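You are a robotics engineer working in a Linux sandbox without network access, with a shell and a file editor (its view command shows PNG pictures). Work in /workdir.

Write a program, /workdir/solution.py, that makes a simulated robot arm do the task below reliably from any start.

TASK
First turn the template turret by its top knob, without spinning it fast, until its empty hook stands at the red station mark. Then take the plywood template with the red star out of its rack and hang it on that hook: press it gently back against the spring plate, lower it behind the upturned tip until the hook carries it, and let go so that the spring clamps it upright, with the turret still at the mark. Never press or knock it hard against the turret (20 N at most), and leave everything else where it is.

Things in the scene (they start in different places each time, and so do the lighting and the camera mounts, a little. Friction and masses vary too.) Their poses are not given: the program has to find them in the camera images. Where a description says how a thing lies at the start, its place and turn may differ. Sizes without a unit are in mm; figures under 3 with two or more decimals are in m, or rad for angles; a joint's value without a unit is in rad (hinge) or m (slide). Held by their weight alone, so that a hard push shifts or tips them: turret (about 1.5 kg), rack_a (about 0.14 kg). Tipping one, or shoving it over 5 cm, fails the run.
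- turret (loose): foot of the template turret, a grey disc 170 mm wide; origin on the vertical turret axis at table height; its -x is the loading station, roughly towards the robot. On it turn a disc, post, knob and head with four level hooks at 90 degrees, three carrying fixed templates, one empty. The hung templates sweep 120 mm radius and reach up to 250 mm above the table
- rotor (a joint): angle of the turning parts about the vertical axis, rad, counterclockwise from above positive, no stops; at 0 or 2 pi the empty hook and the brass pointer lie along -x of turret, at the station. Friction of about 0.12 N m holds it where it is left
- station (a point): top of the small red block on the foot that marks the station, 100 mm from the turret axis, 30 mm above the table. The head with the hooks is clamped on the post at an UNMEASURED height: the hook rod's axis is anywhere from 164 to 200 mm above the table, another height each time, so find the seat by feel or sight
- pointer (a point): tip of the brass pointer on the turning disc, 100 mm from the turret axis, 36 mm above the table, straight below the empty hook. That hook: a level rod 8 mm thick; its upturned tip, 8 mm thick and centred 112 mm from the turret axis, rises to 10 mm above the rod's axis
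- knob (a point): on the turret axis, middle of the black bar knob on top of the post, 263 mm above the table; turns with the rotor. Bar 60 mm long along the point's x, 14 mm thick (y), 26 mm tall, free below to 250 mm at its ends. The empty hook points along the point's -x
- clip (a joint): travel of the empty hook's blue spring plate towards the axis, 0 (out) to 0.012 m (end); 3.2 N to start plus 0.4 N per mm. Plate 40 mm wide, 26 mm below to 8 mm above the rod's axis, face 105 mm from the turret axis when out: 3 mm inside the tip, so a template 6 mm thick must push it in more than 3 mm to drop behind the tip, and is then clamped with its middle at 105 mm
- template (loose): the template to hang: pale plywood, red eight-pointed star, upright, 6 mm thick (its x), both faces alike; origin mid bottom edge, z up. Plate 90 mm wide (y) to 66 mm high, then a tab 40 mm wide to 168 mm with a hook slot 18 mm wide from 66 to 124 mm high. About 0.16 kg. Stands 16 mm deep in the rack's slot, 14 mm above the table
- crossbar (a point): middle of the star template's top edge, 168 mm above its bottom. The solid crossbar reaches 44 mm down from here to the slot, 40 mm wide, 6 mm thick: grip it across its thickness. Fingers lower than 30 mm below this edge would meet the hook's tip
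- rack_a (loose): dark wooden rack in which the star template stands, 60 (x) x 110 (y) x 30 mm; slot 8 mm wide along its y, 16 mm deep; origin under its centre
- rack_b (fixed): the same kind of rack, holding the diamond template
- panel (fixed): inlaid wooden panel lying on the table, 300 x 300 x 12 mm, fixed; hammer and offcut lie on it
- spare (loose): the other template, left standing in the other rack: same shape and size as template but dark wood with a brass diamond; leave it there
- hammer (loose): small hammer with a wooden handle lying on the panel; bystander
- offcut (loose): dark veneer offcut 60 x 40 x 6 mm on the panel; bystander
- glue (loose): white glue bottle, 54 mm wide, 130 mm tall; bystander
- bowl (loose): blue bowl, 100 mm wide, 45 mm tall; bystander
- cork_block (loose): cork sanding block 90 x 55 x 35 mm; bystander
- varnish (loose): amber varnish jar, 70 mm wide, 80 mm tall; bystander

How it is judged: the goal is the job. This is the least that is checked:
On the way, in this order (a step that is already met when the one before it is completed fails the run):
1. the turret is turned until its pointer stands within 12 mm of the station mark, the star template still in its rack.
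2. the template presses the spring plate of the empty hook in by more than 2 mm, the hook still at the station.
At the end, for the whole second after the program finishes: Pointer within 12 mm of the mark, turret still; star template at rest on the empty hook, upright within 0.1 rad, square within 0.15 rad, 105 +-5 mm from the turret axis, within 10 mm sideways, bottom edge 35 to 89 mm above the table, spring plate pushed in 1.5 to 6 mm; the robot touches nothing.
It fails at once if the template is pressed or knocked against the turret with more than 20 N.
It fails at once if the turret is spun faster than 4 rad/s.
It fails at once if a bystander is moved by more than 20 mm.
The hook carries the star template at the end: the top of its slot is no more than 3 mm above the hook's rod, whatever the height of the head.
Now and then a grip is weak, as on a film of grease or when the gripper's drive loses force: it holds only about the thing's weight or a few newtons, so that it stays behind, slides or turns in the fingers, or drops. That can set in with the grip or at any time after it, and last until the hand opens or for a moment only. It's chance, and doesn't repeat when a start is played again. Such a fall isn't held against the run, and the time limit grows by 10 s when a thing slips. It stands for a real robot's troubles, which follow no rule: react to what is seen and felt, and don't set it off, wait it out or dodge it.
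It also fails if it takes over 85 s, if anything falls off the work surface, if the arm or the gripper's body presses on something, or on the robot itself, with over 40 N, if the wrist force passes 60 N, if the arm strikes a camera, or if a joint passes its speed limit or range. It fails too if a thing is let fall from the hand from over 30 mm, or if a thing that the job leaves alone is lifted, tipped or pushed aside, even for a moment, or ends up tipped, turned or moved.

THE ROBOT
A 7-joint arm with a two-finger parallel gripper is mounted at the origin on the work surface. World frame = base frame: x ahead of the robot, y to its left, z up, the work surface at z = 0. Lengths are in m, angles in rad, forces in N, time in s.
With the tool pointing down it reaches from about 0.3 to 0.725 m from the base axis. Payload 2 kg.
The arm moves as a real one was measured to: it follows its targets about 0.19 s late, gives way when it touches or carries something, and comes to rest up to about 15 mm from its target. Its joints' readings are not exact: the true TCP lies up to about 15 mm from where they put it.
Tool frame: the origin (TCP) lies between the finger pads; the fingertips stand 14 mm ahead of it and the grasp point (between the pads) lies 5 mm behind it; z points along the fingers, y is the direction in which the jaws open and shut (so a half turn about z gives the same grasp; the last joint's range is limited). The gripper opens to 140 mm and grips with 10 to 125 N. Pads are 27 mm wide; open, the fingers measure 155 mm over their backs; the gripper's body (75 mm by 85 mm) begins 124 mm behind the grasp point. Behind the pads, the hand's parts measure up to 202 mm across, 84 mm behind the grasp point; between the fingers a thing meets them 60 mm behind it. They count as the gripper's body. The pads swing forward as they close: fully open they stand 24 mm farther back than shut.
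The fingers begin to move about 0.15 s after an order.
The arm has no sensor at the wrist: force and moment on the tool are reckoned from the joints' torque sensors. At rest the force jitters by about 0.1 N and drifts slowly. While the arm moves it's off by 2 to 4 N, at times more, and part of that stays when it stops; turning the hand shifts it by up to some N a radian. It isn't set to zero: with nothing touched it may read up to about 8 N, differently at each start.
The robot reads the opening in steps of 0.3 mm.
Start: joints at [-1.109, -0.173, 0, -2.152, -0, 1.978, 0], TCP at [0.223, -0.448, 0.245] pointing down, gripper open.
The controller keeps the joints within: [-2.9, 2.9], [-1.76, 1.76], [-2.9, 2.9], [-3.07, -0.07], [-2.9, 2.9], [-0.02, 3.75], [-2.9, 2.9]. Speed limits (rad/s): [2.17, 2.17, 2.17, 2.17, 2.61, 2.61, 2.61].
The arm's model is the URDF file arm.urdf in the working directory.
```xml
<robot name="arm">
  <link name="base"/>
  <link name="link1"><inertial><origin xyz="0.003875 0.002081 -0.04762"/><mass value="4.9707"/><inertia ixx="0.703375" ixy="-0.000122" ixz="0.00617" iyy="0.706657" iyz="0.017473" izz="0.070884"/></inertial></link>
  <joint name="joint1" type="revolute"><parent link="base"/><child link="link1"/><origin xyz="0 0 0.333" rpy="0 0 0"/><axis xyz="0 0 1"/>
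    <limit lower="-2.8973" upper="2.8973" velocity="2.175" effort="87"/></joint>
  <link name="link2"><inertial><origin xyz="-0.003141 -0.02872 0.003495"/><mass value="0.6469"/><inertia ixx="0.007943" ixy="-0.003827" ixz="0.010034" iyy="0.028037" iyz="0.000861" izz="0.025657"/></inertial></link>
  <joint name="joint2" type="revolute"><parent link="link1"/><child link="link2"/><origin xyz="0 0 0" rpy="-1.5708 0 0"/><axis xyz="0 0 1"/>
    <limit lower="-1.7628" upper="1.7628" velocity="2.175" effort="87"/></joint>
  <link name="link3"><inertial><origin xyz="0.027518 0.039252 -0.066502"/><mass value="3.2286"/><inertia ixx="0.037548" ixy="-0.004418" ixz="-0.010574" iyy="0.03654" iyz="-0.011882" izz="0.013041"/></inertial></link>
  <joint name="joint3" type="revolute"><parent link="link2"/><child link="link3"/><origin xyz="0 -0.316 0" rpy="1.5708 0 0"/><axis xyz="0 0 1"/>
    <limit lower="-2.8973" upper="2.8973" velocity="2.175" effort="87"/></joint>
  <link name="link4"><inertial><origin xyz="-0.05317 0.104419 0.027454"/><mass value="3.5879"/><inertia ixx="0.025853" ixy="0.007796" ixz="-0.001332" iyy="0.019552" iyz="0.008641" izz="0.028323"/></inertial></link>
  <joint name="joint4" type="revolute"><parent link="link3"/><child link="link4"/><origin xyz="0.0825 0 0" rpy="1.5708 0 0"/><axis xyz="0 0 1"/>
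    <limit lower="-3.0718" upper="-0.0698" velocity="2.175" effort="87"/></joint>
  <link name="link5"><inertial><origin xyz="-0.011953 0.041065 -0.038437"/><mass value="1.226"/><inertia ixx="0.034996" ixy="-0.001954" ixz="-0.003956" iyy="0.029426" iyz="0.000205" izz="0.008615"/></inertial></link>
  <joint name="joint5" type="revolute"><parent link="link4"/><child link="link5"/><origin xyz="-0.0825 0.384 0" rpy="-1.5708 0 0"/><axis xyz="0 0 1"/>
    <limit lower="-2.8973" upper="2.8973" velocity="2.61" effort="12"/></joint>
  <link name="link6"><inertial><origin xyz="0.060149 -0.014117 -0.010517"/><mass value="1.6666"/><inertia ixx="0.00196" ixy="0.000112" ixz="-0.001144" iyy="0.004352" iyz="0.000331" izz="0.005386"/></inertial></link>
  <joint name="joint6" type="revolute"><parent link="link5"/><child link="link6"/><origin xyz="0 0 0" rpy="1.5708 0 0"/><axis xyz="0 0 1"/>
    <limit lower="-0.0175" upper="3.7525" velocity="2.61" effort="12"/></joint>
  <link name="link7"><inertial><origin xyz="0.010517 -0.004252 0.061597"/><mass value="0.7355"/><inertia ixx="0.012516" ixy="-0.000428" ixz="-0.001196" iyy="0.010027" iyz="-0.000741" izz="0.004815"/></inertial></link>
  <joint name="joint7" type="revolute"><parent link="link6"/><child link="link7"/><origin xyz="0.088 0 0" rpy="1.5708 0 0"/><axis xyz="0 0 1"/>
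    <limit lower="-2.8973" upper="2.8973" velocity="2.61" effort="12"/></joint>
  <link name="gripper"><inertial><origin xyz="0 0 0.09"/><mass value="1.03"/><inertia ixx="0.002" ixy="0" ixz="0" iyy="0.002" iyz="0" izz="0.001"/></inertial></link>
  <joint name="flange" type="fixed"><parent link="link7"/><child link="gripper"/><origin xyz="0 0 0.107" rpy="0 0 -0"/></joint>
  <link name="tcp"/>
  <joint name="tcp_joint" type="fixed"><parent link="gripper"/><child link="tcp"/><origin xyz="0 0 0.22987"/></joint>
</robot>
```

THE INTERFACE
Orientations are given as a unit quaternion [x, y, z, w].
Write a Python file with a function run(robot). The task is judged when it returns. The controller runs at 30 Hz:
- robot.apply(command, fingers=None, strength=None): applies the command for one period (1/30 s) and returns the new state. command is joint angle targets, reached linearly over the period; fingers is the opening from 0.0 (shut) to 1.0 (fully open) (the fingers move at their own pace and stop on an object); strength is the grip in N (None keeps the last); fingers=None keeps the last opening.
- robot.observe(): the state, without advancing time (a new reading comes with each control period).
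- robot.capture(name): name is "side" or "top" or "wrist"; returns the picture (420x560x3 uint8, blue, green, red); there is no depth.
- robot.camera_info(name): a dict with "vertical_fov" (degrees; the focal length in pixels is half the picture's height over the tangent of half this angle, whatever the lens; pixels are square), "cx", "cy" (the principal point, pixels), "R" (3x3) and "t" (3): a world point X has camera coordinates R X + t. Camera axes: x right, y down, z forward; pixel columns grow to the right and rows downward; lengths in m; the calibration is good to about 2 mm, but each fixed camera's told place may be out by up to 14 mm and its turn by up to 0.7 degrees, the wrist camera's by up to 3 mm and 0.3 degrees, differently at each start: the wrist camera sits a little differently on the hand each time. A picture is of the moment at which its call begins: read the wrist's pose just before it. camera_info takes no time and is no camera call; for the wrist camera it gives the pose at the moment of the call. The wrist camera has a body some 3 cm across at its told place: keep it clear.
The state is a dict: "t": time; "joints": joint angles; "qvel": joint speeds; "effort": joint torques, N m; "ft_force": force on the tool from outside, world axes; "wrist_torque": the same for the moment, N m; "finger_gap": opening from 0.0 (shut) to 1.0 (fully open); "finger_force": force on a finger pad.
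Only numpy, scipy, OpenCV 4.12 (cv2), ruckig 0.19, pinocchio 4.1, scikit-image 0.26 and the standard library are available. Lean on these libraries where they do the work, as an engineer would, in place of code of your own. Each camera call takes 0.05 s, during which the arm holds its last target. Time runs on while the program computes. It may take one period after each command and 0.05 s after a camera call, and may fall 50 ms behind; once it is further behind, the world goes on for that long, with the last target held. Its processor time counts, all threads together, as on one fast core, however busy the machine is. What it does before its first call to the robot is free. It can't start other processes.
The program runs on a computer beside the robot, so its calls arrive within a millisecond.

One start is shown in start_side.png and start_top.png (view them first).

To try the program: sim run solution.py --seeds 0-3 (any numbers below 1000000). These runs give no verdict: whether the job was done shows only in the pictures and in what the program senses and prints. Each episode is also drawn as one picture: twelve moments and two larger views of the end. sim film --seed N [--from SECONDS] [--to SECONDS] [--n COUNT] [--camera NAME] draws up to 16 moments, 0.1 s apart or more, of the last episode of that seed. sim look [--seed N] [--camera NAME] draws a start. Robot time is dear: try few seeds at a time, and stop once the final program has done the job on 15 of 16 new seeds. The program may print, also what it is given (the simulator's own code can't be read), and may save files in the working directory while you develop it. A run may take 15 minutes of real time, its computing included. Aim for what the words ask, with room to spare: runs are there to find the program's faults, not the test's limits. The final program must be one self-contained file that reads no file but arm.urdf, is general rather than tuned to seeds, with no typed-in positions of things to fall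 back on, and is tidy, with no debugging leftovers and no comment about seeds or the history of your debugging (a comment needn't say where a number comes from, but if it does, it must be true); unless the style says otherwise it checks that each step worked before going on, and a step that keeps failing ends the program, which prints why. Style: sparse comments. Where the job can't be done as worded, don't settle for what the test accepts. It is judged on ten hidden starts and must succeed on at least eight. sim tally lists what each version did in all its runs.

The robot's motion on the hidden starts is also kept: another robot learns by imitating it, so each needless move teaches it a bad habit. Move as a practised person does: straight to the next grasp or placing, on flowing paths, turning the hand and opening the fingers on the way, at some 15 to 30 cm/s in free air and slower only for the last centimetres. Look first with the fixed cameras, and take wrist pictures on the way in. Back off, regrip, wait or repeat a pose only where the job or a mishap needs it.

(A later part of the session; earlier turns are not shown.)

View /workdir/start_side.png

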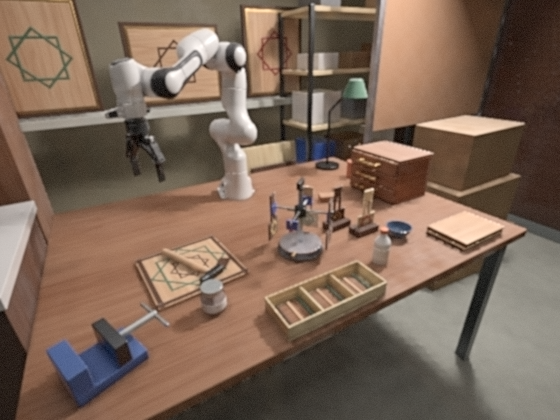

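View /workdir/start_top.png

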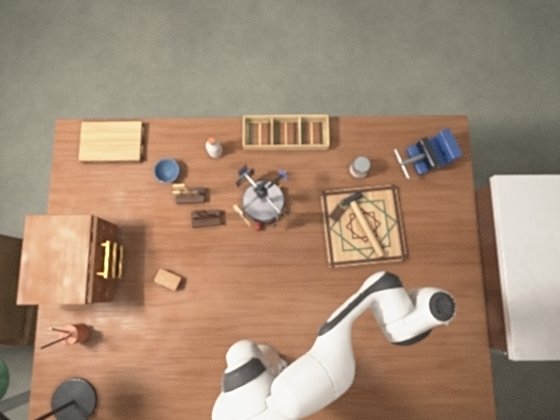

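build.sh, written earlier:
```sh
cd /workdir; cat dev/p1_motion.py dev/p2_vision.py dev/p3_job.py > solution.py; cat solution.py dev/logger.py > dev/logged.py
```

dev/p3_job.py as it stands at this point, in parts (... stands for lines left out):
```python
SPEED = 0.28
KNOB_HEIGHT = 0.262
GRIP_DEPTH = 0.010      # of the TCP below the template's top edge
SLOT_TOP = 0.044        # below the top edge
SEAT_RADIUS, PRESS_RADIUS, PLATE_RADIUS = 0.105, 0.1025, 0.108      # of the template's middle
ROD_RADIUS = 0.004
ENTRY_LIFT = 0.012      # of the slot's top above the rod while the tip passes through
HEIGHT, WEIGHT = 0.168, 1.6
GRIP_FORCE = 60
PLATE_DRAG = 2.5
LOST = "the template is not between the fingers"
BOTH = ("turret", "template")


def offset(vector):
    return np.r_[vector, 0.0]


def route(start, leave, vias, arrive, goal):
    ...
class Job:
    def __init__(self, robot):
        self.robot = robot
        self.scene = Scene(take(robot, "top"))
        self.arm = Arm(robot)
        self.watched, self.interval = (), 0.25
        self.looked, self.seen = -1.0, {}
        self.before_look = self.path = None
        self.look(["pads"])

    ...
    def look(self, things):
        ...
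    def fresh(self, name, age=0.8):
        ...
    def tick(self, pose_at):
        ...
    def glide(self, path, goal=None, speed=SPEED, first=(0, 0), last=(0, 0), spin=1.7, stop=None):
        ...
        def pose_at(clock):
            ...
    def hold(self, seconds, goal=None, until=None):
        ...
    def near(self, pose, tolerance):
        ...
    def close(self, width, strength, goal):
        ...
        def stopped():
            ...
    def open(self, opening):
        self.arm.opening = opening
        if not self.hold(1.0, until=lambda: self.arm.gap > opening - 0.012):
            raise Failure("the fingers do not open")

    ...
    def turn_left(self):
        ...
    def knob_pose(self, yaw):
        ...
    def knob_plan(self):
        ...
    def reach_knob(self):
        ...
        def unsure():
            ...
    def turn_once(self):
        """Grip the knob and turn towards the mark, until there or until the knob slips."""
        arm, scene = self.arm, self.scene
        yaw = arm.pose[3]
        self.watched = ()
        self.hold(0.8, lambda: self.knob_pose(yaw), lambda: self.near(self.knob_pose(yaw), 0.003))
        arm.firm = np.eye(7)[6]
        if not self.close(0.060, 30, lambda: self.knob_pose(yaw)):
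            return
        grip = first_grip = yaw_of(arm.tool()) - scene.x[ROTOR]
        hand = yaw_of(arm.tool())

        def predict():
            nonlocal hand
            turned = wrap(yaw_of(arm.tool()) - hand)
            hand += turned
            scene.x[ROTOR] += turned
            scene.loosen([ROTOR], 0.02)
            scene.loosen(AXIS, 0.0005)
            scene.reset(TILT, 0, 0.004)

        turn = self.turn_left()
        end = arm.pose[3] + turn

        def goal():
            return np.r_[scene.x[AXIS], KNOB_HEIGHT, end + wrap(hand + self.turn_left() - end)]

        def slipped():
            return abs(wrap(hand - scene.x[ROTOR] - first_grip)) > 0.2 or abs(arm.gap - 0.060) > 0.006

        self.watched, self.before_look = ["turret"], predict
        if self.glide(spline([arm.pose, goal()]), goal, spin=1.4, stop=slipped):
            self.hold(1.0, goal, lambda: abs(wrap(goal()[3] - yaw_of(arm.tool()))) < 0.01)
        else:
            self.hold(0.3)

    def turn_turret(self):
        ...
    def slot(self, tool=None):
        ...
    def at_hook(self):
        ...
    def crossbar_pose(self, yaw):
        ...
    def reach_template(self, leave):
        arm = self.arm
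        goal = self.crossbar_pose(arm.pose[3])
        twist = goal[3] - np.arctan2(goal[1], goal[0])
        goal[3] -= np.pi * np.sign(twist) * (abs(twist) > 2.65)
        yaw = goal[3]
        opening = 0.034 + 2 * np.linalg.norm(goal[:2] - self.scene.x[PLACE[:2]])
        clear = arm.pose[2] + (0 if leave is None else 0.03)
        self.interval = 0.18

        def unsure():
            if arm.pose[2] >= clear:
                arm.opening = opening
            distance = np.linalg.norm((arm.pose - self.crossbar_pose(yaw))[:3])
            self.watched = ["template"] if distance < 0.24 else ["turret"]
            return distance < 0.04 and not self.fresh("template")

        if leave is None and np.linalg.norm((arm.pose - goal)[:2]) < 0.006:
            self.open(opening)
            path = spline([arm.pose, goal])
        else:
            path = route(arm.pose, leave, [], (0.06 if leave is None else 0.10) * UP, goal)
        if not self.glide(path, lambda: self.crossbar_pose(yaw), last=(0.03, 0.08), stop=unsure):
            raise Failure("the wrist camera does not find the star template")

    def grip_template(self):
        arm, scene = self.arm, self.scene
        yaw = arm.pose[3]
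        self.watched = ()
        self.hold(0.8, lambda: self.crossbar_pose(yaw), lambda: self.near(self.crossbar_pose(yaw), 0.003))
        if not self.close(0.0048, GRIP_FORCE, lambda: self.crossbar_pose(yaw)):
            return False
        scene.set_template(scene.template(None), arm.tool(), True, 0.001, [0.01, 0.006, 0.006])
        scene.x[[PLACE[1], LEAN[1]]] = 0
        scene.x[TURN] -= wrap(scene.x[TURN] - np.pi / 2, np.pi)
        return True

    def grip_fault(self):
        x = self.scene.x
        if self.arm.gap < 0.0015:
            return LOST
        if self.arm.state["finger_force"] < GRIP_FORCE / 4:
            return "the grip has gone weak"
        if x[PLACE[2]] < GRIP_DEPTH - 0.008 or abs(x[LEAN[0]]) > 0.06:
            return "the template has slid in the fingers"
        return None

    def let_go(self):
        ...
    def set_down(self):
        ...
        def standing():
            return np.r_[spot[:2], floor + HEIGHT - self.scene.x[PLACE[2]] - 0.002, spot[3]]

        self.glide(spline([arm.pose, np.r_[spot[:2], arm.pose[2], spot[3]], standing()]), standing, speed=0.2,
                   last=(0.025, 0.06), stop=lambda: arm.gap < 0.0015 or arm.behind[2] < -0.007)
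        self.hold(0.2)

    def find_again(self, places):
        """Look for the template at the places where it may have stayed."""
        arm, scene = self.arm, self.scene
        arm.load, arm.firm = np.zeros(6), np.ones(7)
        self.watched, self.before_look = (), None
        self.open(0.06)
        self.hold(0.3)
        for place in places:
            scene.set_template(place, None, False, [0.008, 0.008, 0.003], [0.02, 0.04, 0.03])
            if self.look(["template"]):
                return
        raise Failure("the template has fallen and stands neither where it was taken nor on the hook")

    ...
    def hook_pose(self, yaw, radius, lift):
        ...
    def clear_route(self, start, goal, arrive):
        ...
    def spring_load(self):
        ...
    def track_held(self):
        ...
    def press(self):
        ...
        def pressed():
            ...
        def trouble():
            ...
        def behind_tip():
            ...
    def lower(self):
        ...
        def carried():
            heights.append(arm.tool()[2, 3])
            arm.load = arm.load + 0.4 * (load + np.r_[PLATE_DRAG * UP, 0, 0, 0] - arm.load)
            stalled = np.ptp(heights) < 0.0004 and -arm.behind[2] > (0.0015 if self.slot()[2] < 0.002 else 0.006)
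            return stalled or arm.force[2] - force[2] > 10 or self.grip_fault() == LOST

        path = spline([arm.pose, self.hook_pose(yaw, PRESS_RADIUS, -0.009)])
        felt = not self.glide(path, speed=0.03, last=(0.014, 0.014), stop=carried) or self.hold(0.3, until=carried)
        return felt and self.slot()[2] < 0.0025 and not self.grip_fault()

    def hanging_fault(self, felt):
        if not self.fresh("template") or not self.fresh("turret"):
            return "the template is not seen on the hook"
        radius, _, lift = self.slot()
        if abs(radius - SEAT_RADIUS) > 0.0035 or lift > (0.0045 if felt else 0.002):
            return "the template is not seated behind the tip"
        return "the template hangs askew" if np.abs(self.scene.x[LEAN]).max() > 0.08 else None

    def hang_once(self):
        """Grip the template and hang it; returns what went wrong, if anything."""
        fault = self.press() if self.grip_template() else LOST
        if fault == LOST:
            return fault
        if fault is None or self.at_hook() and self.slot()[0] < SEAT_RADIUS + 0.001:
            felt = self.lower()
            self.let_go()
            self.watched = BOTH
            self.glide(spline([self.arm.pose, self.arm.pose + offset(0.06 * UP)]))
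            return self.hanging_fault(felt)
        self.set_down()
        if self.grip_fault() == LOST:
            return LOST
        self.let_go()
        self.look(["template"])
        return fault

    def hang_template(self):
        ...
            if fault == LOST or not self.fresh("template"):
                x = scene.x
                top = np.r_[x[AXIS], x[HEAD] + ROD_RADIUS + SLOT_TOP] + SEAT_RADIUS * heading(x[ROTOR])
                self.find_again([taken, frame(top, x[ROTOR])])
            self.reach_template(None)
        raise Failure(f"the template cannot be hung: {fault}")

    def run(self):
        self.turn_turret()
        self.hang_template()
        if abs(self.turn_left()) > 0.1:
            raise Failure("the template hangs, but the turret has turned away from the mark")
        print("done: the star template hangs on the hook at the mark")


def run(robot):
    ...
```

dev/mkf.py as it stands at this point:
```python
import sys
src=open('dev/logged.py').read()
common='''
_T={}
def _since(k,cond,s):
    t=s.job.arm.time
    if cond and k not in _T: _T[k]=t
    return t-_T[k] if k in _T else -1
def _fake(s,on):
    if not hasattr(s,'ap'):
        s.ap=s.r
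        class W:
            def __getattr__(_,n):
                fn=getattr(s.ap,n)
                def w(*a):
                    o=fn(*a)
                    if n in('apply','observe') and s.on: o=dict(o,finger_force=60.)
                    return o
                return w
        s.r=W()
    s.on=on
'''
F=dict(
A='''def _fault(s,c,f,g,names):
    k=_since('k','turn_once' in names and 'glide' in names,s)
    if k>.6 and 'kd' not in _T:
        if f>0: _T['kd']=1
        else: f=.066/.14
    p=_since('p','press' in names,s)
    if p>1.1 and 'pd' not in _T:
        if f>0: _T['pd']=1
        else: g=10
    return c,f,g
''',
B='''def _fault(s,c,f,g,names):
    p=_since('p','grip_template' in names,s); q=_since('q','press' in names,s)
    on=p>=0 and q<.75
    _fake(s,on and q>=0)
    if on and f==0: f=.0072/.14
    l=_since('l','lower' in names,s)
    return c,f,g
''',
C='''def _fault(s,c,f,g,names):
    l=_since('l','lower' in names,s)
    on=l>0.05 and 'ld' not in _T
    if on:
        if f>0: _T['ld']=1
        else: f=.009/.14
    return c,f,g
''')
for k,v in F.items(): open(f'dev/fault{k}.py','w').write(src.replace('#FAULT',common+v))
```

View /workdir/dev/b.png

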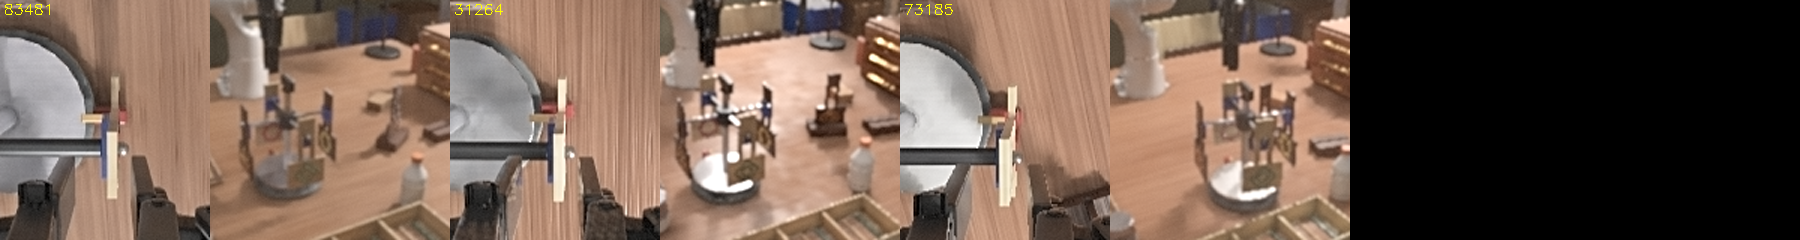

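```bash
cd /workdir && python - <<'E'
p=open('dev/p3_job.py').read()
def rep(a,b):
    global p
    assert p.count(a)==1,(p.count(a),a); p=p.replace(a,b)
rep("GRIP_DEPTH - 0.008","GRIP_DEPTH - 0.011")
rep("        end = arm.pose[3] + turn\n","        end = arm.pose[3] + turn\n        arm.load[5] = -ROTOR_FRICTION * np.sign(turn)\n")
rep("self.hold(1.0, goal, lambda: abs(wrap(goal()[3] - yaw_of(arm.tool()))) < 0.01)\n        else:\n            self.hold(0.3)\n","self.hold(0.5, goal, lambda: abs(wrap(goal()[3] - yaw_of(arm.tool()))) < 0.013)\n        else:\n            self.hold(0.3)\n        arm.load = np.zeros(6)\n")
rep("PLATE_DRAG = 2.5\n","PLATE_DRAG, ROTOR_FRICTION = 2.5, 0.12\n")
open('dev/p3_job.py','w').write(p)
m=open('dev/mkf.py').read()
m=m.replace("finger_force=60.)","finger_force=s.ff)").replace("def _fake(s,on):","def _fake(s,on,ff=60.):\n    s.ff=ff")
m=m.replace("F=dict(\n","""F=dict(
D='''def _fault(s,c,f,g,names):
    p=_since('p','press' in names,s); on=p>1.2 and 'pd' not in _T
    if on and f>0: _T['pd']=1
    _fake(s,on,9.)
    return c,f,g
''',
E='''def _fault(s,c,f,g,names):
    p=_since('p','press' in names and s.job.at_hook() and s.job.slot()[0]<.113,s); on=p>=0 and 'pd' not in _T
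    if on and f>0: _T['pd']=1
    _fake(s,on,9.)
    return c,f,g
''',
""")
open('dev/mkf.py','w').write(m)
E
sh dev/build.sh; python dev/mkf.py; sim run dev/faultD.py --seeds 109; sim run dev/faultE.py --seeds 185; python dev/sm.py 2
```

```text
seed 109: ran (19.89 s, 0.47 s of it while the program computed)
  peaks (forces smoothed over 0.04 s; joint_speed as a share of its limit): {'wrist_N': 8.12, 'joint_speed': 0.61}
  printed:
    the grip has gone weak: taking the template again
    done: the star template hangs on the hook at the mark
    dev/runs/1799224947326.pkl t=18.4
seed 109 drawn, picture: /workdir/pics/film_21_109.png
1 run
seed 185: ran (20.56 s, 0.54 s of it while the program computed)
  peaks (forces smoothed over 0.04 s; joint_speed as a share of its limit): {'wrist_N': 8.06, 'joint_speed': 0.61}
  printed:
    the grip has gone weak: taking the template again
    done: the star template hangs on the hook at the mark
    dev/runs/1799224985697.pkl t=19.1
seed 185 drawn, picture: /workdir/pics/film_22_185.png
1 run
47326 T18.4 lock 2.1 turn 2.81 q7 -1.6..1.2 tilt 4 lat 1.5 rmin 102.5 zseat 36.7 depth 9.8 piv -2 h 172 end [105.3   0.4  -0.6] lean [-1.0  5.0] clip 2.8 mark 0.020 sup [6.8 9.3]
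85697 T19.1 lock 1.8 turn -2.34 q7 -1.0..2.3 tilt 2 lat 1.3 rmin 102.9 zseat 38.7 depth 7.4 piv 7 h 172 end [105.9  -1.0   1.2] lean [38.0 14.0] clip 2.5 mark 0.006 sup [5.9 8.2]
```

```bash
cd /workdir && python dev/an.py -2 10 14.5 3 | cut -c1-190; sim film --seed 109 --from 10 --to 17 --n 12
```

View /workdir/pics/film_22_185.png

```text
10.01 close/hold             ref [621.3 286.9 172.2] 1.88 hook [  28.1 -343.5    1.2] beh [ 0.0 -1.3 -0.5] F [-3.8 -1.4  0.7] gap 34.0 0
10.11 close/hold             ref [621.3 286.9 172.2] 1.88 hook [  28.2 -343.7    1.1] beh [-0.1 -1.1 -0.8] F [-4.0 -1.4  0.9] gap 24.1 0
10.21 close/hold             ref [621.3 286.9 172.2] 1.88 hook [  28.0 -343.9    1.4] beh [-0.1 -1.0 -1.0] F [-3.7 -1.6 -0.3] gap 3.3 58
10.31 press/glide            ref [621.3 286.9 172.3] 1.88 hook [  27.9 -344.0    1.3] beh [ 0.2 -0.8 -1.3] F [-4.2 -1.5 -0.4] gap 3.3 58
10.46 press/glide            ref [621.3 286.9 176.4] 1.88 hook [  28.0 -344.0    1.3] beh [ 0.2 -0.8 -1.3] F [-4.4 -1.7 -2.0] gap 4.6 30
10.61 set_down/glide         ref [621.3 286.9 177.9] 1.88 hook [  27.7 -344.5    3.0] beh [ 0.5 -0.4 -0.1] F [-4.0 -1.6 -2.2] gap 5.6 5
10.71 set_down/glide         ref [621.3 286.9 174.5] 1.88 hook [  27.7 -344.8    4.9] beh [ 0.5 -0.1 -0.1] F [-2.9 -1.4 -3.1] gap 5.6 5
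10.86 set_down/glide         ref [621.3 286.9 173.2] 1.88 hook [  27.8 -344.9    4.5] beh [ 0.4  0.1 -0.8] F [-2.7 -1.2 -2.0] gap 5.6 5
10.96 set_down/hold          ref [621.3 286.9 173.8] 1.88 hook [  27.8 -344.9    3.9] beh [ 0.3  0.1 -1.8] F [-2.8 -1.1 -2.0] gap 5.6 5
11.11 set_down/hold          ref [621.3 286.9 173.8] 1.88 hook [  27.8 -344.8    3.9] beh [ 0.3  0.1 -2.3] F [-2.9 -1.2 -1.8] gap 5.6 5
11.21 let_go/hold            ref [621.5 287.0 174.9] 1.88 hook [  27.8 -344.8    3.8] beh [ 0.3  0.0 -2.2] F [-3.0 -1.1 -1.8] gap 5.6 5
11.31 let_go/hold            ref [621.6 287.0 175.4] 1.88 hook [  27.8 -344.8    3.8] beh [ 0.3  0.0 -2.0] F [-3.0 -1.1 -2.0] gap 5.6 5
11.41 open/hold              ref [621.6 287.0 175.4] 1.88 hook [  27.8 -344.8    3.8] beh [ 0.2  0.0 -1.4] F [-3.0 -1.1 -2.0] gap 5.6 5
11.51 open/hold              ref [621.6 287.0 175.4] 1.88 hook [  27.8 -344.8    3.8] beh [ 0.1  0.0 -0.9] F [-3.4 -1.1 -2.2] gap 15.5 0
11.66 reach_template/glide   ref [621.6 286.9 175.2] 1.88 hook [  27.9 -344.9    3.8] beh [ 0.1  0.0 -0.6] F [-3.4 -1.2 -2.4] gap 28.0 0
11.76 reach_template/glide   ref [621.6 286.4 172.8] 1.88 hook [  27.8 -344.8    3.8] beh [ 0.1  0.0 -0.6] F [-3.4 -1.2 -2.3] gap 30.4 0
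11.91 reach_template/glide   ref [621.5 286.1 171.6] 1.88 hook [  27.8 -344.3    2.8] beh [ 0.1 -0.1 -1.0] F [-4.3 -1.6 -1.7] gap 37.6 0
12.06 close/hold             ref [621.5 286.2 171.7] 1.88 hook [  28.0 -343.6    0.5] beh [-0.1 -0.3 -0.6] F [-4.4 -0.7 -1.4] gap 37.6 0
12.16 close/hold             ref [621.5 286.4 171.9] 1.88 hook [  28.2 -343.6    0.1] beh [-0.4 -0.4 -0.3] F [-3.9 -0.4 -1.0] gap 37.6 0
12.26 close/hold             ref [621.5 286.5 172.0] 1.88 hook [  28.2 -343.7    0.1] beh [-0.4 -0.3 -0.4] F [-4.1 -0.6 -1.0] gap 19.5 0
12.36 close/hold             ref [621.5 286.5 172.1] 1.88 hook [  27.9 -343.9    0.6] beh [-0.3 -0.3 -0.5] F [-5.6 -1.5 -1.6] gap 3.3 59
12.51 press/glide            ref [621.5 286.5 173.2] 1.88 hook [  28.0 -343.9    0.3] beh [-0.1 -0.2 -0.5] F [-4.2 -0.5 -0.1] gap 3.3 59
12.61 press/glide            ref [621.5 286.5 178.8] 1.88 hook [  27.9 -344.0    0.4] beh [-0.0 -0.2 -0.2] F [-4.1 -0.6 -2.5] gap 3.3 59
12.76 press/glide            ref [621.5 286.5 194.1] 1.88 hook [  27.5 -344.2    3.0] beh [0.4 0.1 1.8] F [-3.8  0.1 -4.4] gap 3.3 59
12.86 press/glide            ref [621.2 286.5 211.6] 1.88 hook [  27.2 -344.4    9.2] beh [0.7 0.3 3.5] F [-3.4  0.5 -6.2] gap 3.3 59
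13.01 press/glide            ref [611.0 286.5 227.5] 1.87 hook [  26.6 -344.7   26.9] beh [1.1 0.4 3.3] F [-4.1 -0.2 -7.1] gap 3.3 59
13.16 press/glide            ref [578.2 286.6 239.7] 1.86 hook [  32.9 -343.4   47.7] beh [3.1 0.2 1.3] F [-6.1 -1.9 -6.5] gap 3.3 59
13.26 press/glide            ref [550.6 286.7 243.4] 1.84 hook [  47.1 -342.4   59.2] beh [ 4.7  0.1 -0.4] F [-7.2 -0.6 -5.7] gap 3.3 59
13.41 press/glide            ref [508.7 286.7 245.2] 1.82 hook [  84.1 -340.8   69.2] beh [ 3.0  0.9 -0.8] F [-4.9 -0.6 -4.4] gap 3.3 59
13.51 press/glide            ref [474.2 282.8 245.0] 1.80 hook [ 112.8 -339.2   72.1] beh [ 0.4  1.5 -0.4] F [-4.0  1.8 -1.8] gap 3.3 59
13.66 press/glide            ref [444.2 268.0 244.1] 1.77 hook [ 155.5 -333.4   73.0] beh [-2.0  1.7  0.5] F [-3.8 -1.5 -4.3] gap 3.3 59
13.81 press/glide            ref [420.5 235.6 242.0] 1.73 hook [ 191.5 -316.3   72.4] beh [-1.8  1.3  0.7] F [-3.1 -2.6 -3.7] gap 3.3 59
13.91 press/glide            ref [412.5 208.9 240.3] 1.70 hook [ 209.0 -296.5   71.6] beh [-2.0  0.3  0.8] F [-3.1 -3.2 -4.8] gap 3.3 59
14.06 press/glide            ref [408.9 167.2 237.7] 1.66 hook [ 223.4 -257.5   69.4] beh [-0.9 -2.0  0.5] F [-2.6  0.7 -4.3] gap 3.3 59
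14.16 press/glide            ref [410.8 132.3 235.4] 1.63 hook [ 226.3 -229.9   67.4] beh [-0.4 -3.6  0.5] F [-2.4  0.5 -3.6] gap 3.3 59
14.31 press/glide            ref [415.3  97.4 233.2] 1.60 hook [ 223.7 -188.5   64.1] beh [ 0.6 -4.9  0.8] F [-2.2 -0.4 -4.5] gap 3.3 59
14.46 press/glide            ref [422.3  56.1 230.4] 1.57 hook [ 217.3 -148.1   61.0] beh [ 1.0 -3.8  1.1] F [-0.8  1.4 -4.8] gap 3.3 59
10.31 te0.76               ax [618.8 -59.0 172.1   0.0] [ 0.0 -0.4] rot 3.053 mk 3.067/0.39 tem [1.1 0.2 8.9] [   -7.0     2.0 -1571.0] mnt [ 2.1 -0.7  0.6]
10.53 te0.71               ax [618.9 -59.0 172.1   0.0] [ 0.0 -0.4] rot 3.053 mk 3.067/0.39 tem [1.3 0.1 8.3] [   -9.0     3.0 -1572.0] mnt [ 2.1 -0.7  0.6]
10.74 te0.73               ax [618.9 -59.0 172.1   0.0] [ 0.0 -0.4] rot 3.053 mk 3.067/0.39 tem [1.0 0.1 4.3] [  -10.0     3.0 -1573.0] mnt [ 2.1 -0.7  0.6]
10.96 te0.75               ax [618.8 -59.0 172.1   0.0] [ 0.0 -0.4] rot 3.053 mk 3.067/0.39 tem [0.9 0.1 5.2] [  -10.0     4.0 -1573.0] mnt [ 2.1 -0.7  0.6]
11.54 te0.80               ax [618.9 -59.0 172.1   0.0] [0.0 0.0] rot 3.053 mk 3.067/0.39 tem [620.8 287.7 181.4] [-11.0  -1.0 309.0] mnt [ 2.1 -0.7  0.6]
11.76 te0.89               ax [619.0 -58.9 172.1   0.0] [0.0 0.0] rot 3.053 mk 3.067/0.39 tem [620.8 287.7 181.7] [ -9.0  -1.0 310.0] mnt [ 2.1 -0.7  0.6]
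11.97 te0.82               ax [619.0 -58.7 172.1   0.0] [0.0 0.0] rot 3.054 mk 3.067/0.39 tem [620.8 287.6 182.2] [ -7.0  -2.0 307.0] mnt [ 2.1 -0.7  0.6]
12.43 te0.77               ax [619.1 -58.7 172.1   0.0] [0.0 0.0] rot 3.054 mk 3.067/0.39 tem [1.5 0.3 9.5] [   -4.0     2.0 -1570.0] mnt [ 2.1 -0.7  0.6]
12.64 te0.68               ax [619.1 -58.7 172.1   0.0] [0.0 0.0] rot 3.054 mk 3.067/0.39 tem [1.5 0.2 9.3] [   -5.0     3.0 -1571.0] mnt [ 2.1 -0.7  0.6]
12.86 te0.78               ax [619.1 -58.7 172.1   0.0] [0.0 0.0] rot 3.054 mk 3.067/0.39 tem [1.6 0.2 9.1] [   -6.0     3.0 -1570.0] mnt [ 2.1 -0.7  0.7]
13.07 te0.78               ax [619.1 -58.7 172.1  -0.0] [-0.0 -0.0] rot 3.054 mk 3.067/0.39 tem [1.6 0.2 9.1] [   -6.0     3.0 -1570.0] mnt [ 2.1 -0.7  0.7]
13.29 te0.62               ax [619.1 -58.7 172.1   0.0] [0.0 0.0] rot 3.054 mk 3.067/0.39 tem [1.7 0.2 9.1] [   -6.0     2.0 -1569.0] mnt [ 2.1 -0.7  0.7]
13.51 te0.73               ax [619.1 -58.7 172.1   0.0] [0.0 0.0] rot 3.054 mk 3.067/0.39 tem [1.7 0.2 8.9] [   -6.0     2.0 -1569.0] mnt [ 2.1 -0.7  0.7]
13.72 te0.70               ax [619.1 -58.7 172.1   0.0] [0.0 0.0] rot 3.054 mk 3.067/0.39 tem [1.8 0.2 8.8] [   -6.0     2.0 -1568.0] mnt [ 2.1 -0.7  0.7]
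13.94 te0.66               ax [619.1 -58.7 172.1  -0.0] [-0.0 -0.0] rot 3.054 mk 3.067/0.39 tem [1.8 0.2 8.6] [   -6.0     2.0 -1568.0] mnt [ 2.1 -0.7  0.7]
14.16 tu0.76 te0.64        ax [619.2 -58.9 172.1   0.0] [-0.0  0.0] rot 3.055 mk 3.067/0.39 tem [1.8 0.2 8.5] [   -6.0     2.0 -1568.0] mnt [ 2.1 -0.7  0.7]
14.38 tu0.65 te0.66        ax [619.9 -58.7 172.1   0.3] [-0.1  0.1] rot 3.054 mk 3.068/0.39 tem [1.8 0.2 8.7] [   -7.0     2.0 -1568.0] mnt [ 2.1 -0.7  0.8]
picture: /workdir/pics/part_0_109.png
```

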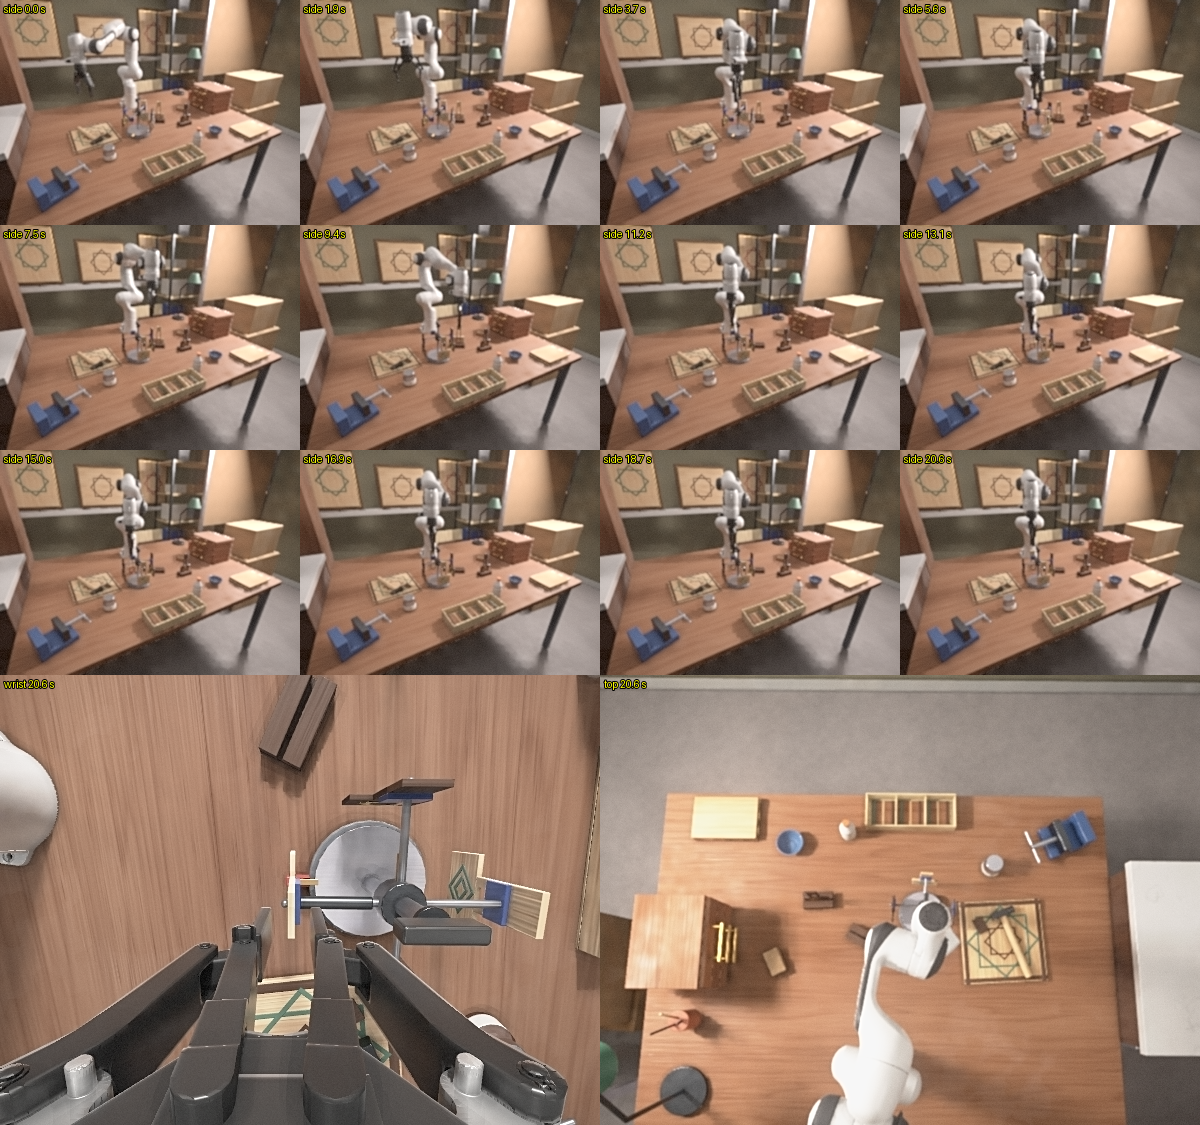

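```bash
cd /workdir && python dev/an.py -1 11 16.5 3 | cut -c1-190
```

```text
11.03 press/glide            ref [ 390.2 -138.4  222.6] -1.64 hook [122.0  -0.6  50.1] beh [1.9 0.8 0.4] F [ 1.7  2.3 -3.0] gap 3.3 59
11.12 press/glide            ref [ 395.3 -138.8  222.6] -1.64 hook [118.8   0.0  50.1] beh [0.7 0.5 0.4] F [ 1.9  2.7 -2.6] gap 3.3 59
11.28 press/glide            ref [ 400.2 -139.5  222.5] -1.64 hook [113.5   0.1  50.7] beh [-0.4 -0.2 -0.2] F [ 1.9  3.5 -1.2] gap 3.3 59
11.43 set_down/glide         ref [ 402.1 -139.8  222.4] -1.64 hook [105.7  -0.2  51.3] beh [ 1.4 -0.2 -1.1] F [6.7 4.7 0.9] gap 3.3 9
11.53 set_down/glide         ref [ 400.6 -139.6  222.4] -1.64 hook [103.2   0.1  51.3] beh [ 1.6 -0.2 -1.1] F [ 7.4  3.0 -0.3] gap 3.3 9
11.68 set_down/glide         ref [ 386.4 -138.0  220.0] -1.64 hook [104.1  -0.2  51.3] beh [ 1.1 -0.1 -1.2] F [ 5.7  4.7 -1.5] gap 3.3 9
11.78 set_down/glide         ref [ 368.8 -135.9  207.8] -1.64 hook [108.3  -0.2  51.1] beh [ 2.2 -0.3 -1.5] F [ 0.6  4.1 -2.3] gap 3.3 9
11.93 set_down/glide         ref [ 359.6 -134.9  189.1] -1.64 hook [117.9  -0.9  45.4] beh [ 8.4 -0.9 -3.9] F [-2.5  2.8 -0.2] gap 3.3 9
12.07 set_down/glide         ref [ 356.9 -134.6  176.3] -1.64 hook [132.3  -2.4  27.3] beh [ 9.2 -0.0 -4.2] F [-0.3  2.7 -1.0] gap 3.3 9
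12.18 set_down/glide         ref [ 356.2 -134.5  170.2] -1.64 hook [138.1  -2.8  14.9] beh [ 7.5  0.3 -1.9] F [-2.3  4.9 -0.5] gap 3.3 9
12.32 set_down/glide         ref [ 355.6 -134.4  160.9] -1.64 hook [141.0  -2.7   3.2] beh [ 7.3  0.2 -1.3] F [-1.2  4.4  0.1] gap 3.3 9
12.43 set_down/glide         ref [ 355.5 -134.4  155.6] -1.64 hook [141.2  -2.6  -2.5] beh [ 8.0 -0.0 -2.1] F [-1.4  5.0  0.5] gap 3.3 9
12.57 set_down/glide         ref [ 355.5 -134.4  154.8] -1.64 hook [141.5  -2.7 -10.5] beh [ 8.7 -0.1 -2.7] F [-1.4  4.8 -0.9] gap 3.3 9
12.72 set_down/hold          ref [ 355.5 -134.4  154.8] -1.64 hook [142.3  -2.4 -13.1] beh [ 8.0 -0.2 -3.0] F [-2.2  4.2  0.2] gap 3.3 9
12.82 let_go/hold            ref [ 357.1 -134.6  155.7] -1.64 hook [142.5  -2.4 -13.1] beh [ 7.9 -0.4 -3.9] F [-2.6  4.4  1.0] gap 3.3 9
12.93 let_go/hold            ref [ 360.2 -135.0  157.4] -1.64 hook [143.2  -2.6 -13.2] beh [ 7.3 -0.2 -4.1] F [-3.5  5.4  2.9] gap 3.3 9
13.03 open/hold              ref [ 361.3 -135.1  158.0] -1.64 hook [143.5  -2.7 -13.2] beh [ 5.1  0.1 -3.4] F [-3.5  4.9  0.5] gap 3.3 9
13.12 open/hold              ref [ 361.3 -135.1  158.0] -1.64 hook [142.7  -2.4 -13.2] beh [ 3.6 -0.0 -2.3] F [-2.6  4.8  0.8] gap 3.3 59
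13.22 open/hold              ref [ 361.3 -135.1  158.0] -1.64 hook [142.7  -2.4 -14.1] beh [ 2.7 -0.1 -1.1] F [-2.0  4.3  0.9] gap 21.4 0
13.38 reach_template/glide   ref [ 361.5 -134.9  158.1] -1.64 hook [143.7  -1.6 -15.1] beh [1.4 0.2 0.8] F [-1.8  4.2  0.6] gap 28.0 0
13.53 reach_template/glide   ref [ 362.6 -133.4  159.1] -1.68 hook [146.8  -2.6 -15.2] beh [-1.3  1.0  1.3] F [-2.2  4.2 -0.8] gap 37.3 0
13.62 reach_template/glide   ref [ 362.9 -133.1  159.4] -1.68 hook [146.3  -2.7 -14.4] beh [-1.9  0.8  0.9] F [-1.8  3.4 -1.2] gap 37.3 0
13.78 grip_template/hold     ref [ 357.3 -132.5  159.4] -1.67 hook [145.8  -2.6 -14.0] beh [-1.7  0.1  0.8] F [-1.6  2.9 -1.9] gap 37.3 0
13.88 grip_template/hold     ref [ 352.4 -132.0  159.4] -1.66 hook [146.2  -2.8 -13.7] beh [-0.8 -0.1  0.9] F [-3.0  3.0 -2.3] gap 37.3 0
13.97 grip_template/hold     ref [ 349.9 -131.7  159.4] -1.65 hook [148.9  -3.5 -13.1] beh [0.8 0.3 0.4] F [-3.2  3.4 -2.4] gap 37.3 0
14.07 grip_template/hold     ref [ 348.6 -131.6  159.4] -1.65 hook [152.6  -3.9 -12.7] beh [ 1.1  0.6 -0.1] F [-2.2  3.0 -2.1] gap 37.3 0
14.18 grip_template/hold     ref [ 348.0 -131.5  159.4] -1.64 hook [155.6  -3.9 -12.4] beh [ 0.7  0.7 -0.4] F [-2.4  2.8 -1.0] gap 37.3 0
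14.28 close/hold             ref [ 347.7 -131.5  159.4] -1.64 hook [157.2  -3.8 -12.4] beh [ 0.5  0.5 -0.5] F [-2.6  3.5 -0.8] gap 37.3 0
14.38 close/hold             ref [ 347.5 -131.5  159.4] -1.64 hook [157.9  -4.0 -12.5] beh [ 0.6  0.7 -0.4] F [-2.7  3.9 -0.8] gap 37.3 0
14.47 close/hold             ref [ 347.4 -131.5  159.4] -1.64 hook [158.0  -4.0 -12.5] beh [ 0.9  0.7 -0.3] F [-2.7  3.9 -0.8] gap 19.1 0
14.57 close/hold             ref [ 347.3 -131.5  159.4] -1.64 hook [156.5  -3.4 -11.4] beh [ 1.6  0.6 -0.6] F [-1.2  4.0  0.4] gap 3.3 57
14.68 press/glide            ref [ 347.3 -131.5  159.5] -1.64 hook [156.9  -3.4 -11.5] beh [ 2.5  0.0 -1.4] F [-2.1  3.7  0.0] gap 3.3 58
14.82 press/glide            ref [ 347.3 -131.5  163.6] -1.64 hook [156.8  -2.8 -11.5] beh [ 2.5  0.0 -1.4] F [-2.1  3.7  0.2] gap 3.3 58
14.97 press/glide            ref [ 347.3 -131.4  177.4] -1.64 hook [159.8  -3.6 -10.2] beh [0.6 0.7 0.2] F [-1.6  3.1 -2.6] gap 3.3 57
15.07 press/glide            ref [ 347.2 -131.3  191.0] -1.64 hook [161.4  -4.1  -4.8] beh [-1.6  1.4  1.9] F [-0.5  2.8 -3.3] gap 3.3 57
15.22 press/glide            ref [ 346.1 -131.0  219.5] -1.64 hook [161.4  -4.0  12.6] beh [-2.0  1.4  1.8] F [-0.3  2.2 -3.2] gap 3.3 57
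15.32 press/glide            ref [ 341.1 -131.0  234.3] -1.64 hook [160.8  -3.9  29.4] beh [-1.3  1.2  0.7] F [-0.1  3.9 -2.9] gap 3.3 57
15.47 press/glide            ref [ 331.8 -131.3  233.0] -1.64 hook [164.1  -3.4  53.8] beh [-1.2  0.9 -1.8] F [-0.5  1.5 -3.2] gap 3.3 57
15.62 press/glide            ref [ 333.7 -132.3  225.2] -1.63 hook [172.3  -1.8  60.7] beh [-0.9 -0.2 -2.5] F [-0.7  2.1 -1.8] gap 3.3 57
15.72 press/glide            ref [ 347.2 -133.3  223.3] -1.63 hook [176.8  -1.2  56.4] beh [-2.9 -0.6 -0.8] F [ 0.8  2.5 -1.1] gap 3.3 57
15.88 press/glide            ref [ 370.5 -134.7  223.1] -1.63 hook [165.9  -0.3  51.0] beh [-3.6 -0.7  1.6] F [ 2.5  3.1 -0.7] gap 3.3 57
15.97 press/glide            ref [ 379.2 -135.2  223.2] -1.63 hook [151.6   0.0  49.7] beh [-2.2 -0.9  2.1] F [ 2.4  3.3 -1.2] gap 3.3 57
16.12 press/glide            ref [ 384.3 -135.5  223.2] -1.63 hook [133.3  -0.2  49.9] beh [ 0.8 -0.8  1.5] F [2.2 3.4 0.0] gap 3.3 57
16.27 press/glide            ref [ 390.3 -135.9  223.2] -1.63 hook [124.9  -0.3  49.7] beh [ 0.7 -0.8  1.4] F [ 2.7  2.2 -0.7] gap 3.3 57
16.38 press/glide            ref [ 394.3 -136.1  223.3] -1.63 hook [121.5  -0.2  49.7] beh [-0.4 -0.9  1.5] F [ 3.1  2.2 -0.9] gap 3.3 57
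11.12 tu0.63 te0.59        ax [ 504.9 -146.4  172.2    0.3] [-0.5  0.4] rot 3.075 mk 3.080/0.42 tem [-0.5  0.2  9.9] [  -1.0    2.0 1569.0] mnt [ 0.1 -1.9  3.4]
11.34 tu0.66 te0.59        ax [ 505.0 -146.5  172.2    0.3] [-0.9  0.8] rot 3.078 mk 3.080/0.42 tem [-0.6  0.2 10.2] [  -1.0    2.0 1568.0] mnt [ 0.1 -1.9  3.5]
11.56 tu0.61 te0.58        ax [ 505.1 -146.6  172.2    4.8] [-0.5  1.8] rot 3.078 mk 3.080/0.42 tem [-0.6  0.1 10.2] [  -1.0   12.0 1567.0] mnt [ 0.1 -1.9  3.5]
11.78 tu0.63 te0.58        ax [ 505.2 -146.7  172.2    0.2] [-0.9  0.6] rot 3.079 mk 3.080/0.41 tem [-0.7  0.1 10.4] [  -1.0    6.0 1567.0] mnt [ 0.1 -1.9  3.6]
11.99 tu0.61 te0.55        ax [ 505.3 -146.7  172.2    0.2] [-1.0  0.7] rot 3.079 mk 3.081/0.41 tem [-0.8  0.1 10.7] [  -2.0    5.0 1566.0] mnt [ 0.1 -1.9  3.6]
12.21 tu0.56 te0.57        ax [ 505.3 -146.7  172.2    0.1] [-1.1  1.0] rot 3.078 mk 3.081/0.41 tem [-0.9  0.1 11.4] [  -2.0    5.0 1565.0] mnt [ 0.1 -1.9  3.7]
12.43 tu0.57 te0.60        ax [ 505.3 -146.7  172.2    0.1] [-1.2  1.2] rot 3.078 mk 3.081/0.41 tem [-0.9  0.1 11.2] [  -3.0    5.0 1564.0] mnt [ 0.1 -1.9  3.7]
12.64 tu0.50 te0.60        ax [ 505.3 -146.8  172.2    0.0] [-1.3  1.2] rot 3.078 mk 3.081/0.41 tem [-0.9  0.1 11.1] [  -3.0    4.0 1564.0] mnt [ 0.2 -1.9  3.7]
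13.22 te0.57               ax [ 506.4 -144.1  172.2   -0.0] [-0.0 -0.0] rot 3.084 mk 3.081/0.41 tem [ 361.3 -133.4  169.4] [   3.0   -9.0 -111.0] mnt [ 0.1 -2.0  3.7]
13.44 te-0.33              ax [ 506.4 -144.1  172.2   -0.0] [-0.0 -0.0] rot 3.084 mk 3.081/0.41 tem [ 361.3 -133.4  169.4] [   3.0   -9.0 -111.0] mnt [ 0.1 -2.0  3.7]
13.66 te0.43               ax [ 506.4 -144.0  172.2    0.0] [0.0 0.0] rot 3.084 mk 3.081/0.41 tem [ 345.8 -131.9  169.4] [  3.0  -9.0 -72.0] mnt [ 0.1 -2.0  3.7]
14.68 tu0.51 te0.67        ax [ 506.2 -144.0  172.2    0.0] [-0.1  0.0] rot 3.081 mk 3.081/0.41 tem [1.0 0.4 9.5] [   2.0   -3.0 1570.0] mnt [ 0.1 -2.0  3.6]
14.89 tu0.52 te0.56        ax [ 506.3 -144.0  172.2   -0.0] [-0.1  0.1] rot 3.080 mk 3.081/0.41 tem [1.0 0.6 9.5] [   2.0   -3.0 1572.0] mnt [ 0.1 -2.0  3.6]
15.11 tu0.53 te0.57        ax [ 506.3 -144.0  172.3   -0.1] [-0.2  0.1] rot 3.079 mk 3.082/0.41 tem [1.1 0.7 9.6] [   1.0   -3.0 1574.0] mnt [ 0.1 -2.0  3.6]
15.32 tu0.57 te0.57        ax [ 506.3 -144.0  172.3   -0.1] [-0.2  0.1] rot 3.080 mk 3.082/0.41 tem [1.1 0.7 9.4] [   2.0   -3.0 1575.0] mnt [ 0.1 -2.0  3.6]
15.54 tu0.58 te0.57        ax [ 506.4 -144.0  172.3   -0.1] [-0.2  0.1] rot 3.080 mk 3.082/0.41 tem [1.1 0.8 9.2] [   2.0   -3.0 1575.0] mnt [ 0.1 -2.0  3.7]
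15.76 tu0.60 te0.59        ax [ 506.3 -144.0  172.3   -0.1] [-0.2  0.2] rot 3.080 mk 3.082/0.41 tem [1.2 0.8 9.0] [   3.0   -3.0 1576.0] mnt [ 0.1 -2.0  3.6]
15.97 tu0.60 te0.59        ax [ 506.3 -144.0  172.3   -0.1] [-0.2  0.2] rot 3.080 mk 3.083/0.41 tem [1.2 0.8 9.0] [   3.0   -3.0 1577.0] mnt [ 0.1 -2.0  3.6]
16.19 tu0.61 te0.59        ax [ 506.4 -144.0  172.3   -0.1] [-0.2  0.2] rot 3.081 mk 3.084/0.41 tem [1.2 0.9 9.0] [   3.0   -3.0 1577.0] mnt [ 0.1 -2.0  3.6]
16.41 tu0.69 te0.60        ax [ 506.5 -144.0  172.3    0.2] [-0.3 -0.2] rot 3.082 mk 3.085/0.41 tem [1.2 0.9 9.0] [   3.0   -2.0 1578.0] mnt [ 0.1 -2.0  3.6]
```

```bash
cd /workdir && python - <<'E'
p=open('dev/p3_job.py').read()
def rep(a,b):
    global p
    assert p.count(a)==1,(p.count(a),a); p=p.replace(a,b)
def cut(a,b,new):
    global p
    i=p.index(a); j=p.index(b,i); p=p[:i]+new+p[j:]
rep('''LOST = "the template is not between the fingers"\n''','')
rep("        self.before_look = self.path = None\n","        self.before_look = self.path = self.depth = None\n")
rep('''        opening = 0.034 + 2 * np.linalg.norm(goal[:2] - self.scene.x[PLACE[:2]])
''','''        opening = 0.034 + 2 * np.linalg.norm(goal[:2] - self.scene.x[PLACE[:2]])
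''')
rep('''        scene.x[TURN] -= wrap(scene.x[TURN] - np.pi / 2, np.pi)
        return True
''','''        scene.x[TURN] -= wrap(scene.x[TURN] - np.pi / 2, np.pi)
        self.depth = scene.x[PLACE[2]]
        return True
''')
cut("    def grip_fault(self):","    def find_again(",'''    def holding(self):
        return self.scene.held and self.arm.gap > 0.0015

    def above_start(self):
        return np.linalg.norm((self.arm.pose - self.path[0])[:2]) < 0.0015

    def grip_fault(self):
        x = self.scene.x
        if not self.holding():
            return "the template has slipped out of the fingers"
        if self.arm.state["finger_force"] < GRIP_FORCE / 4:
            return "the grip has gone weak"
        # On the way, a small slide is allowed for; above the rack it is cheap to mend.
        if self.depth - x[PLACE[2]] > (0.004 if self.above_start() else 0.010) or abs(x[LEAN[0]]) > 0.06:
            return "the template has slid in the fingers"
        return None

    def let_go(self, opening):
        """Take the arm's force off the template and open the fingers."""
        arm, scene = self.arm, self.scene
        pose = np.r_[arm.tool()[:3, 3], arm.pose[3]]
        if self.at_hook():
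            pose[:2] = self.hook_pose(pose[3], SEAT_RADIUS, 0)[:2]
        arm.load, arm.firm = np.zeros(6), np.zeros(7)
        self.watched, self.before_look = (), None
        self.hold(0.2, lambda: pose)
        self.open(opening)
        scene.x[LEAN[1]] = 0
        scene.set_template(scene.template(arm.tool()), None, False, 0.002, [0.01, 0.01, 0.02])
        scene.reset([CLIP], 0.003 * self.at_hook(), 0.002)
        scene.reset(TILT, 0, 5e-4)
        scene.loosen([ROTOR, *AXIS], [0.01, 0.001, 0.001])
        arm.firm = np.ones(7)

    def set_down(self):
        """Stand the template where it was taken if it is still above there, else on a free spot on its way."""
        arm, path, scene = self.arm, self.path, self.scene
        if self.above_start():
            spot, floor = path[0], path[0, 2] + GRIP_DEPTH - HEIGHT
        else:
            things = np.array([scene.rack[:2], scene.spare[:2], scene.x[AXIS]])
            lack = np.maximum([0.115, 0.125, 0.16] - cdist(path[:, :2], things), 0).sum(axis=1)
            spot, floor = path[np.argmin(np.linalg.norm((path - arm.pose)[:, :2], axis=1) + 20 * lack)], 0.0

        def standing():
            return np.r_[spot[:2], floor + HEIGHT - scene.x[PLACE[2]] - 0.002, spot[3]]

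        arm.load = np.r_[-WEIGHT * UP, 0, 0, 0]
        above = np.r_[spot[:2], arm.pose[2], spot[3]]
        self.glide(route(arm.pose, None, [above], 0.6 * (above - standing())[:3], standing()), standing, speed=0.2,
                   last=(0.025, 0.06), stop=lambda: not self.holding() or arm.behind[2] < -0.007)
        self.hold(0.2)

    def shift_grip(self):
        """Open the fingers, but too little for the standing template to topple, and put them in place again."""
        arm, scene = self.arm, self.scene
        self.let_go(0.019)
        T = scene.template(None)
        upright = frame(carry(T, -HEIGHT * UP) + HEIGHT * UP, yaw_of(T))
        scene.set_template(upright, None, False, 0.002, [0.01, 0.01, 0.02])
        self.glide(spline([arm.pose, self.crossbar_pose(arm.pose[3])]), speed=0.06)

''')
rep("    def find_again(self, places):\n        \"\"\"Look for the template at the places where it may have stayed.\"\"\"\n        arm, scene = self.arm, self.scene\n","    def find_again(self, taken):\n        \"\"\"Look for the template where it was taken and on the hook.\"\"\"\n        arm, scene, x = self.arm, self.scene, self.scene.x\n        seat = np.r_[x[AXIS], x[HEAD] + ROD_RADIUS + SLOT_TOP] + SEAT_RADIUS * heading(x[ROTOR])\n")
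rep("for place in places:","for place in (taken, frame(seat, x[ROTOR])):")
rep("self.grip_fault() == LOST\n\n        path","not self.holding()\n\n        path")
rep("until=lambda: self.arm.gap > opening - 0.012","until=lambda: self.arm.gap > max(opening - 0.012, 0.8 * opening)")
cut("    def hanging_fault(","    def run(self):",'''    def leave_on_hook(self):
        """Seat the template, let go, rise and look at it; returns what is wrong, if anything."""
        felt = self.lower()
        self.let_go(0.028)
        self.watched = BOTH
        self.glide(spline([self.arm.pose, self.arm.pose + offset(0.06 * UP)]))
        if not self.fresh("template") or not self.fresh("turret"):
            return "the template is not seen on the hook"
        radius, _, lift = self.slot()
        if abs(radius - SEAT_RADIUS) > 0.0035 or lift > (0.0045 if felt else 0.002):
            return "the template is not seated behind the tip"
        return "the template hangs askew" if np.abs(self.scene.x[LEAN]).max() > 0.08 else None

    def recover(self, taken):
        """Bring the open fingers round the template's crossbar again."""
        if self.holding():
            self.set_down()
        if self.holding():
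            self.shift_grip()
            return
        if self.arm.opening == 0 or not self.fresh("template"):
            self.find_again(taken)
        self.reach_template(None)

    def hang_template(self):
        scene = self.scene
        self.reach_template(0.08 * UP)
        # The wrist camera has now told how far the top camera's fix of the racks was out.
        correction = np.r_[scene.x[PLACE[:2]] - scene.rack[:2], 0]
        scene.rack, scene.spare = scene.rack + correction, scene.spare + correction
        for tries_left in range(4, -1, -1):
            taken = scene.template(None)
            fault = self.press() if self.grip_template() else "the fingers have missed the template"
            if fault is None or (self.holding() and self.at_hook() and self.slot()[0] < SEAT_RADIUS + 0.001):
                fault = self.leave_on_hook()
            if fault is None:
                return
            if not tries_left:
                raise Failure(f"the template cannot be hung: {fault}")
            print(f"{fault}: taking the template again")
            self.recover(taken)

''')
open('dev/p3_job.py','w').write(p)
m=open('dev/mkf.py').read()
m=m.replace("F=dict(\n","""F=dict(
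G='''def _fault(s,c,f,g,names):
    p=_since('p','press' in names and s.job.at_hook() and s.job.slot()[0]<.1045,s); on=p>=0 and 'pd' not in _T
    if on and not s.job.scene.held: _T['pd']=1
    if on and 'lower' in names: c=_T.setdefault('c',c)
    return c,f,g
''',
""")
open('dev/mkf.py','w').write(m)
E
sh dev/build.sh; python dev/mkf.py; sim run dev/faultD.py --seeds 105; sim run dev/faultG.py --seeds 188; python dev/sm.py 2
```

```text
seed 105: ran (24.41 s, 0.57 s of it while the program computed)
  peaks (forces smoothed over 0.04 s; joint_speed as a share of its limit): {'wrist_N': 8.17, 'joint_speed': 0.61}
  printed:
    the grip has gone weak: taking the template again
    the grip has gone weak: taking the template again
    done: the star template hangs on the hook at the mark
    dev/runs/1799225136341.pkl t=23.0
seed 105 drawn, picture: /workdir/pics/film_23_105.png
1 run
seed 188: ran (21.01 s, 0.49 s of it while the program computed)
  peaks (forces smoothed over 0.04 s; joint_speed as a share of its limit): {'wrist_N': 9.07, 'joint_speed': 0.61}
  printed:
    the template is not seated behind the tip: taking the template again
    done: the star template hangs on the hook at the mark
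    dev/runs/1799225168653.pkl t=19.6
seed 188 drawn, picture: /workdir/pics/film_24_188.png
1 run
36341 T23.0 lock 2.2 turn -2.68 q7 -1.3..1.8 tilt 3 lat 1.7 rmin 103.0 zseat 36.8 depth 9.2 piv -4 h 173 end [105.7   0.6  -2.2] lean [ 6.0 13.0] clip 2.6 mark -0.029 sup [5.8 7.6]
68653 T19.6 lock 1.8 turn 2.26 q7 -1.7..0.5 tilt 3 lat 1.9 rmin 101.8 zseat 38.8 depth 7.1 piv -30 h 181 end [105.0  -0.0  -0.7] lean [-25.0   9.0] clip 2.8 mark 0.012 sup [6.2 8.3]
```

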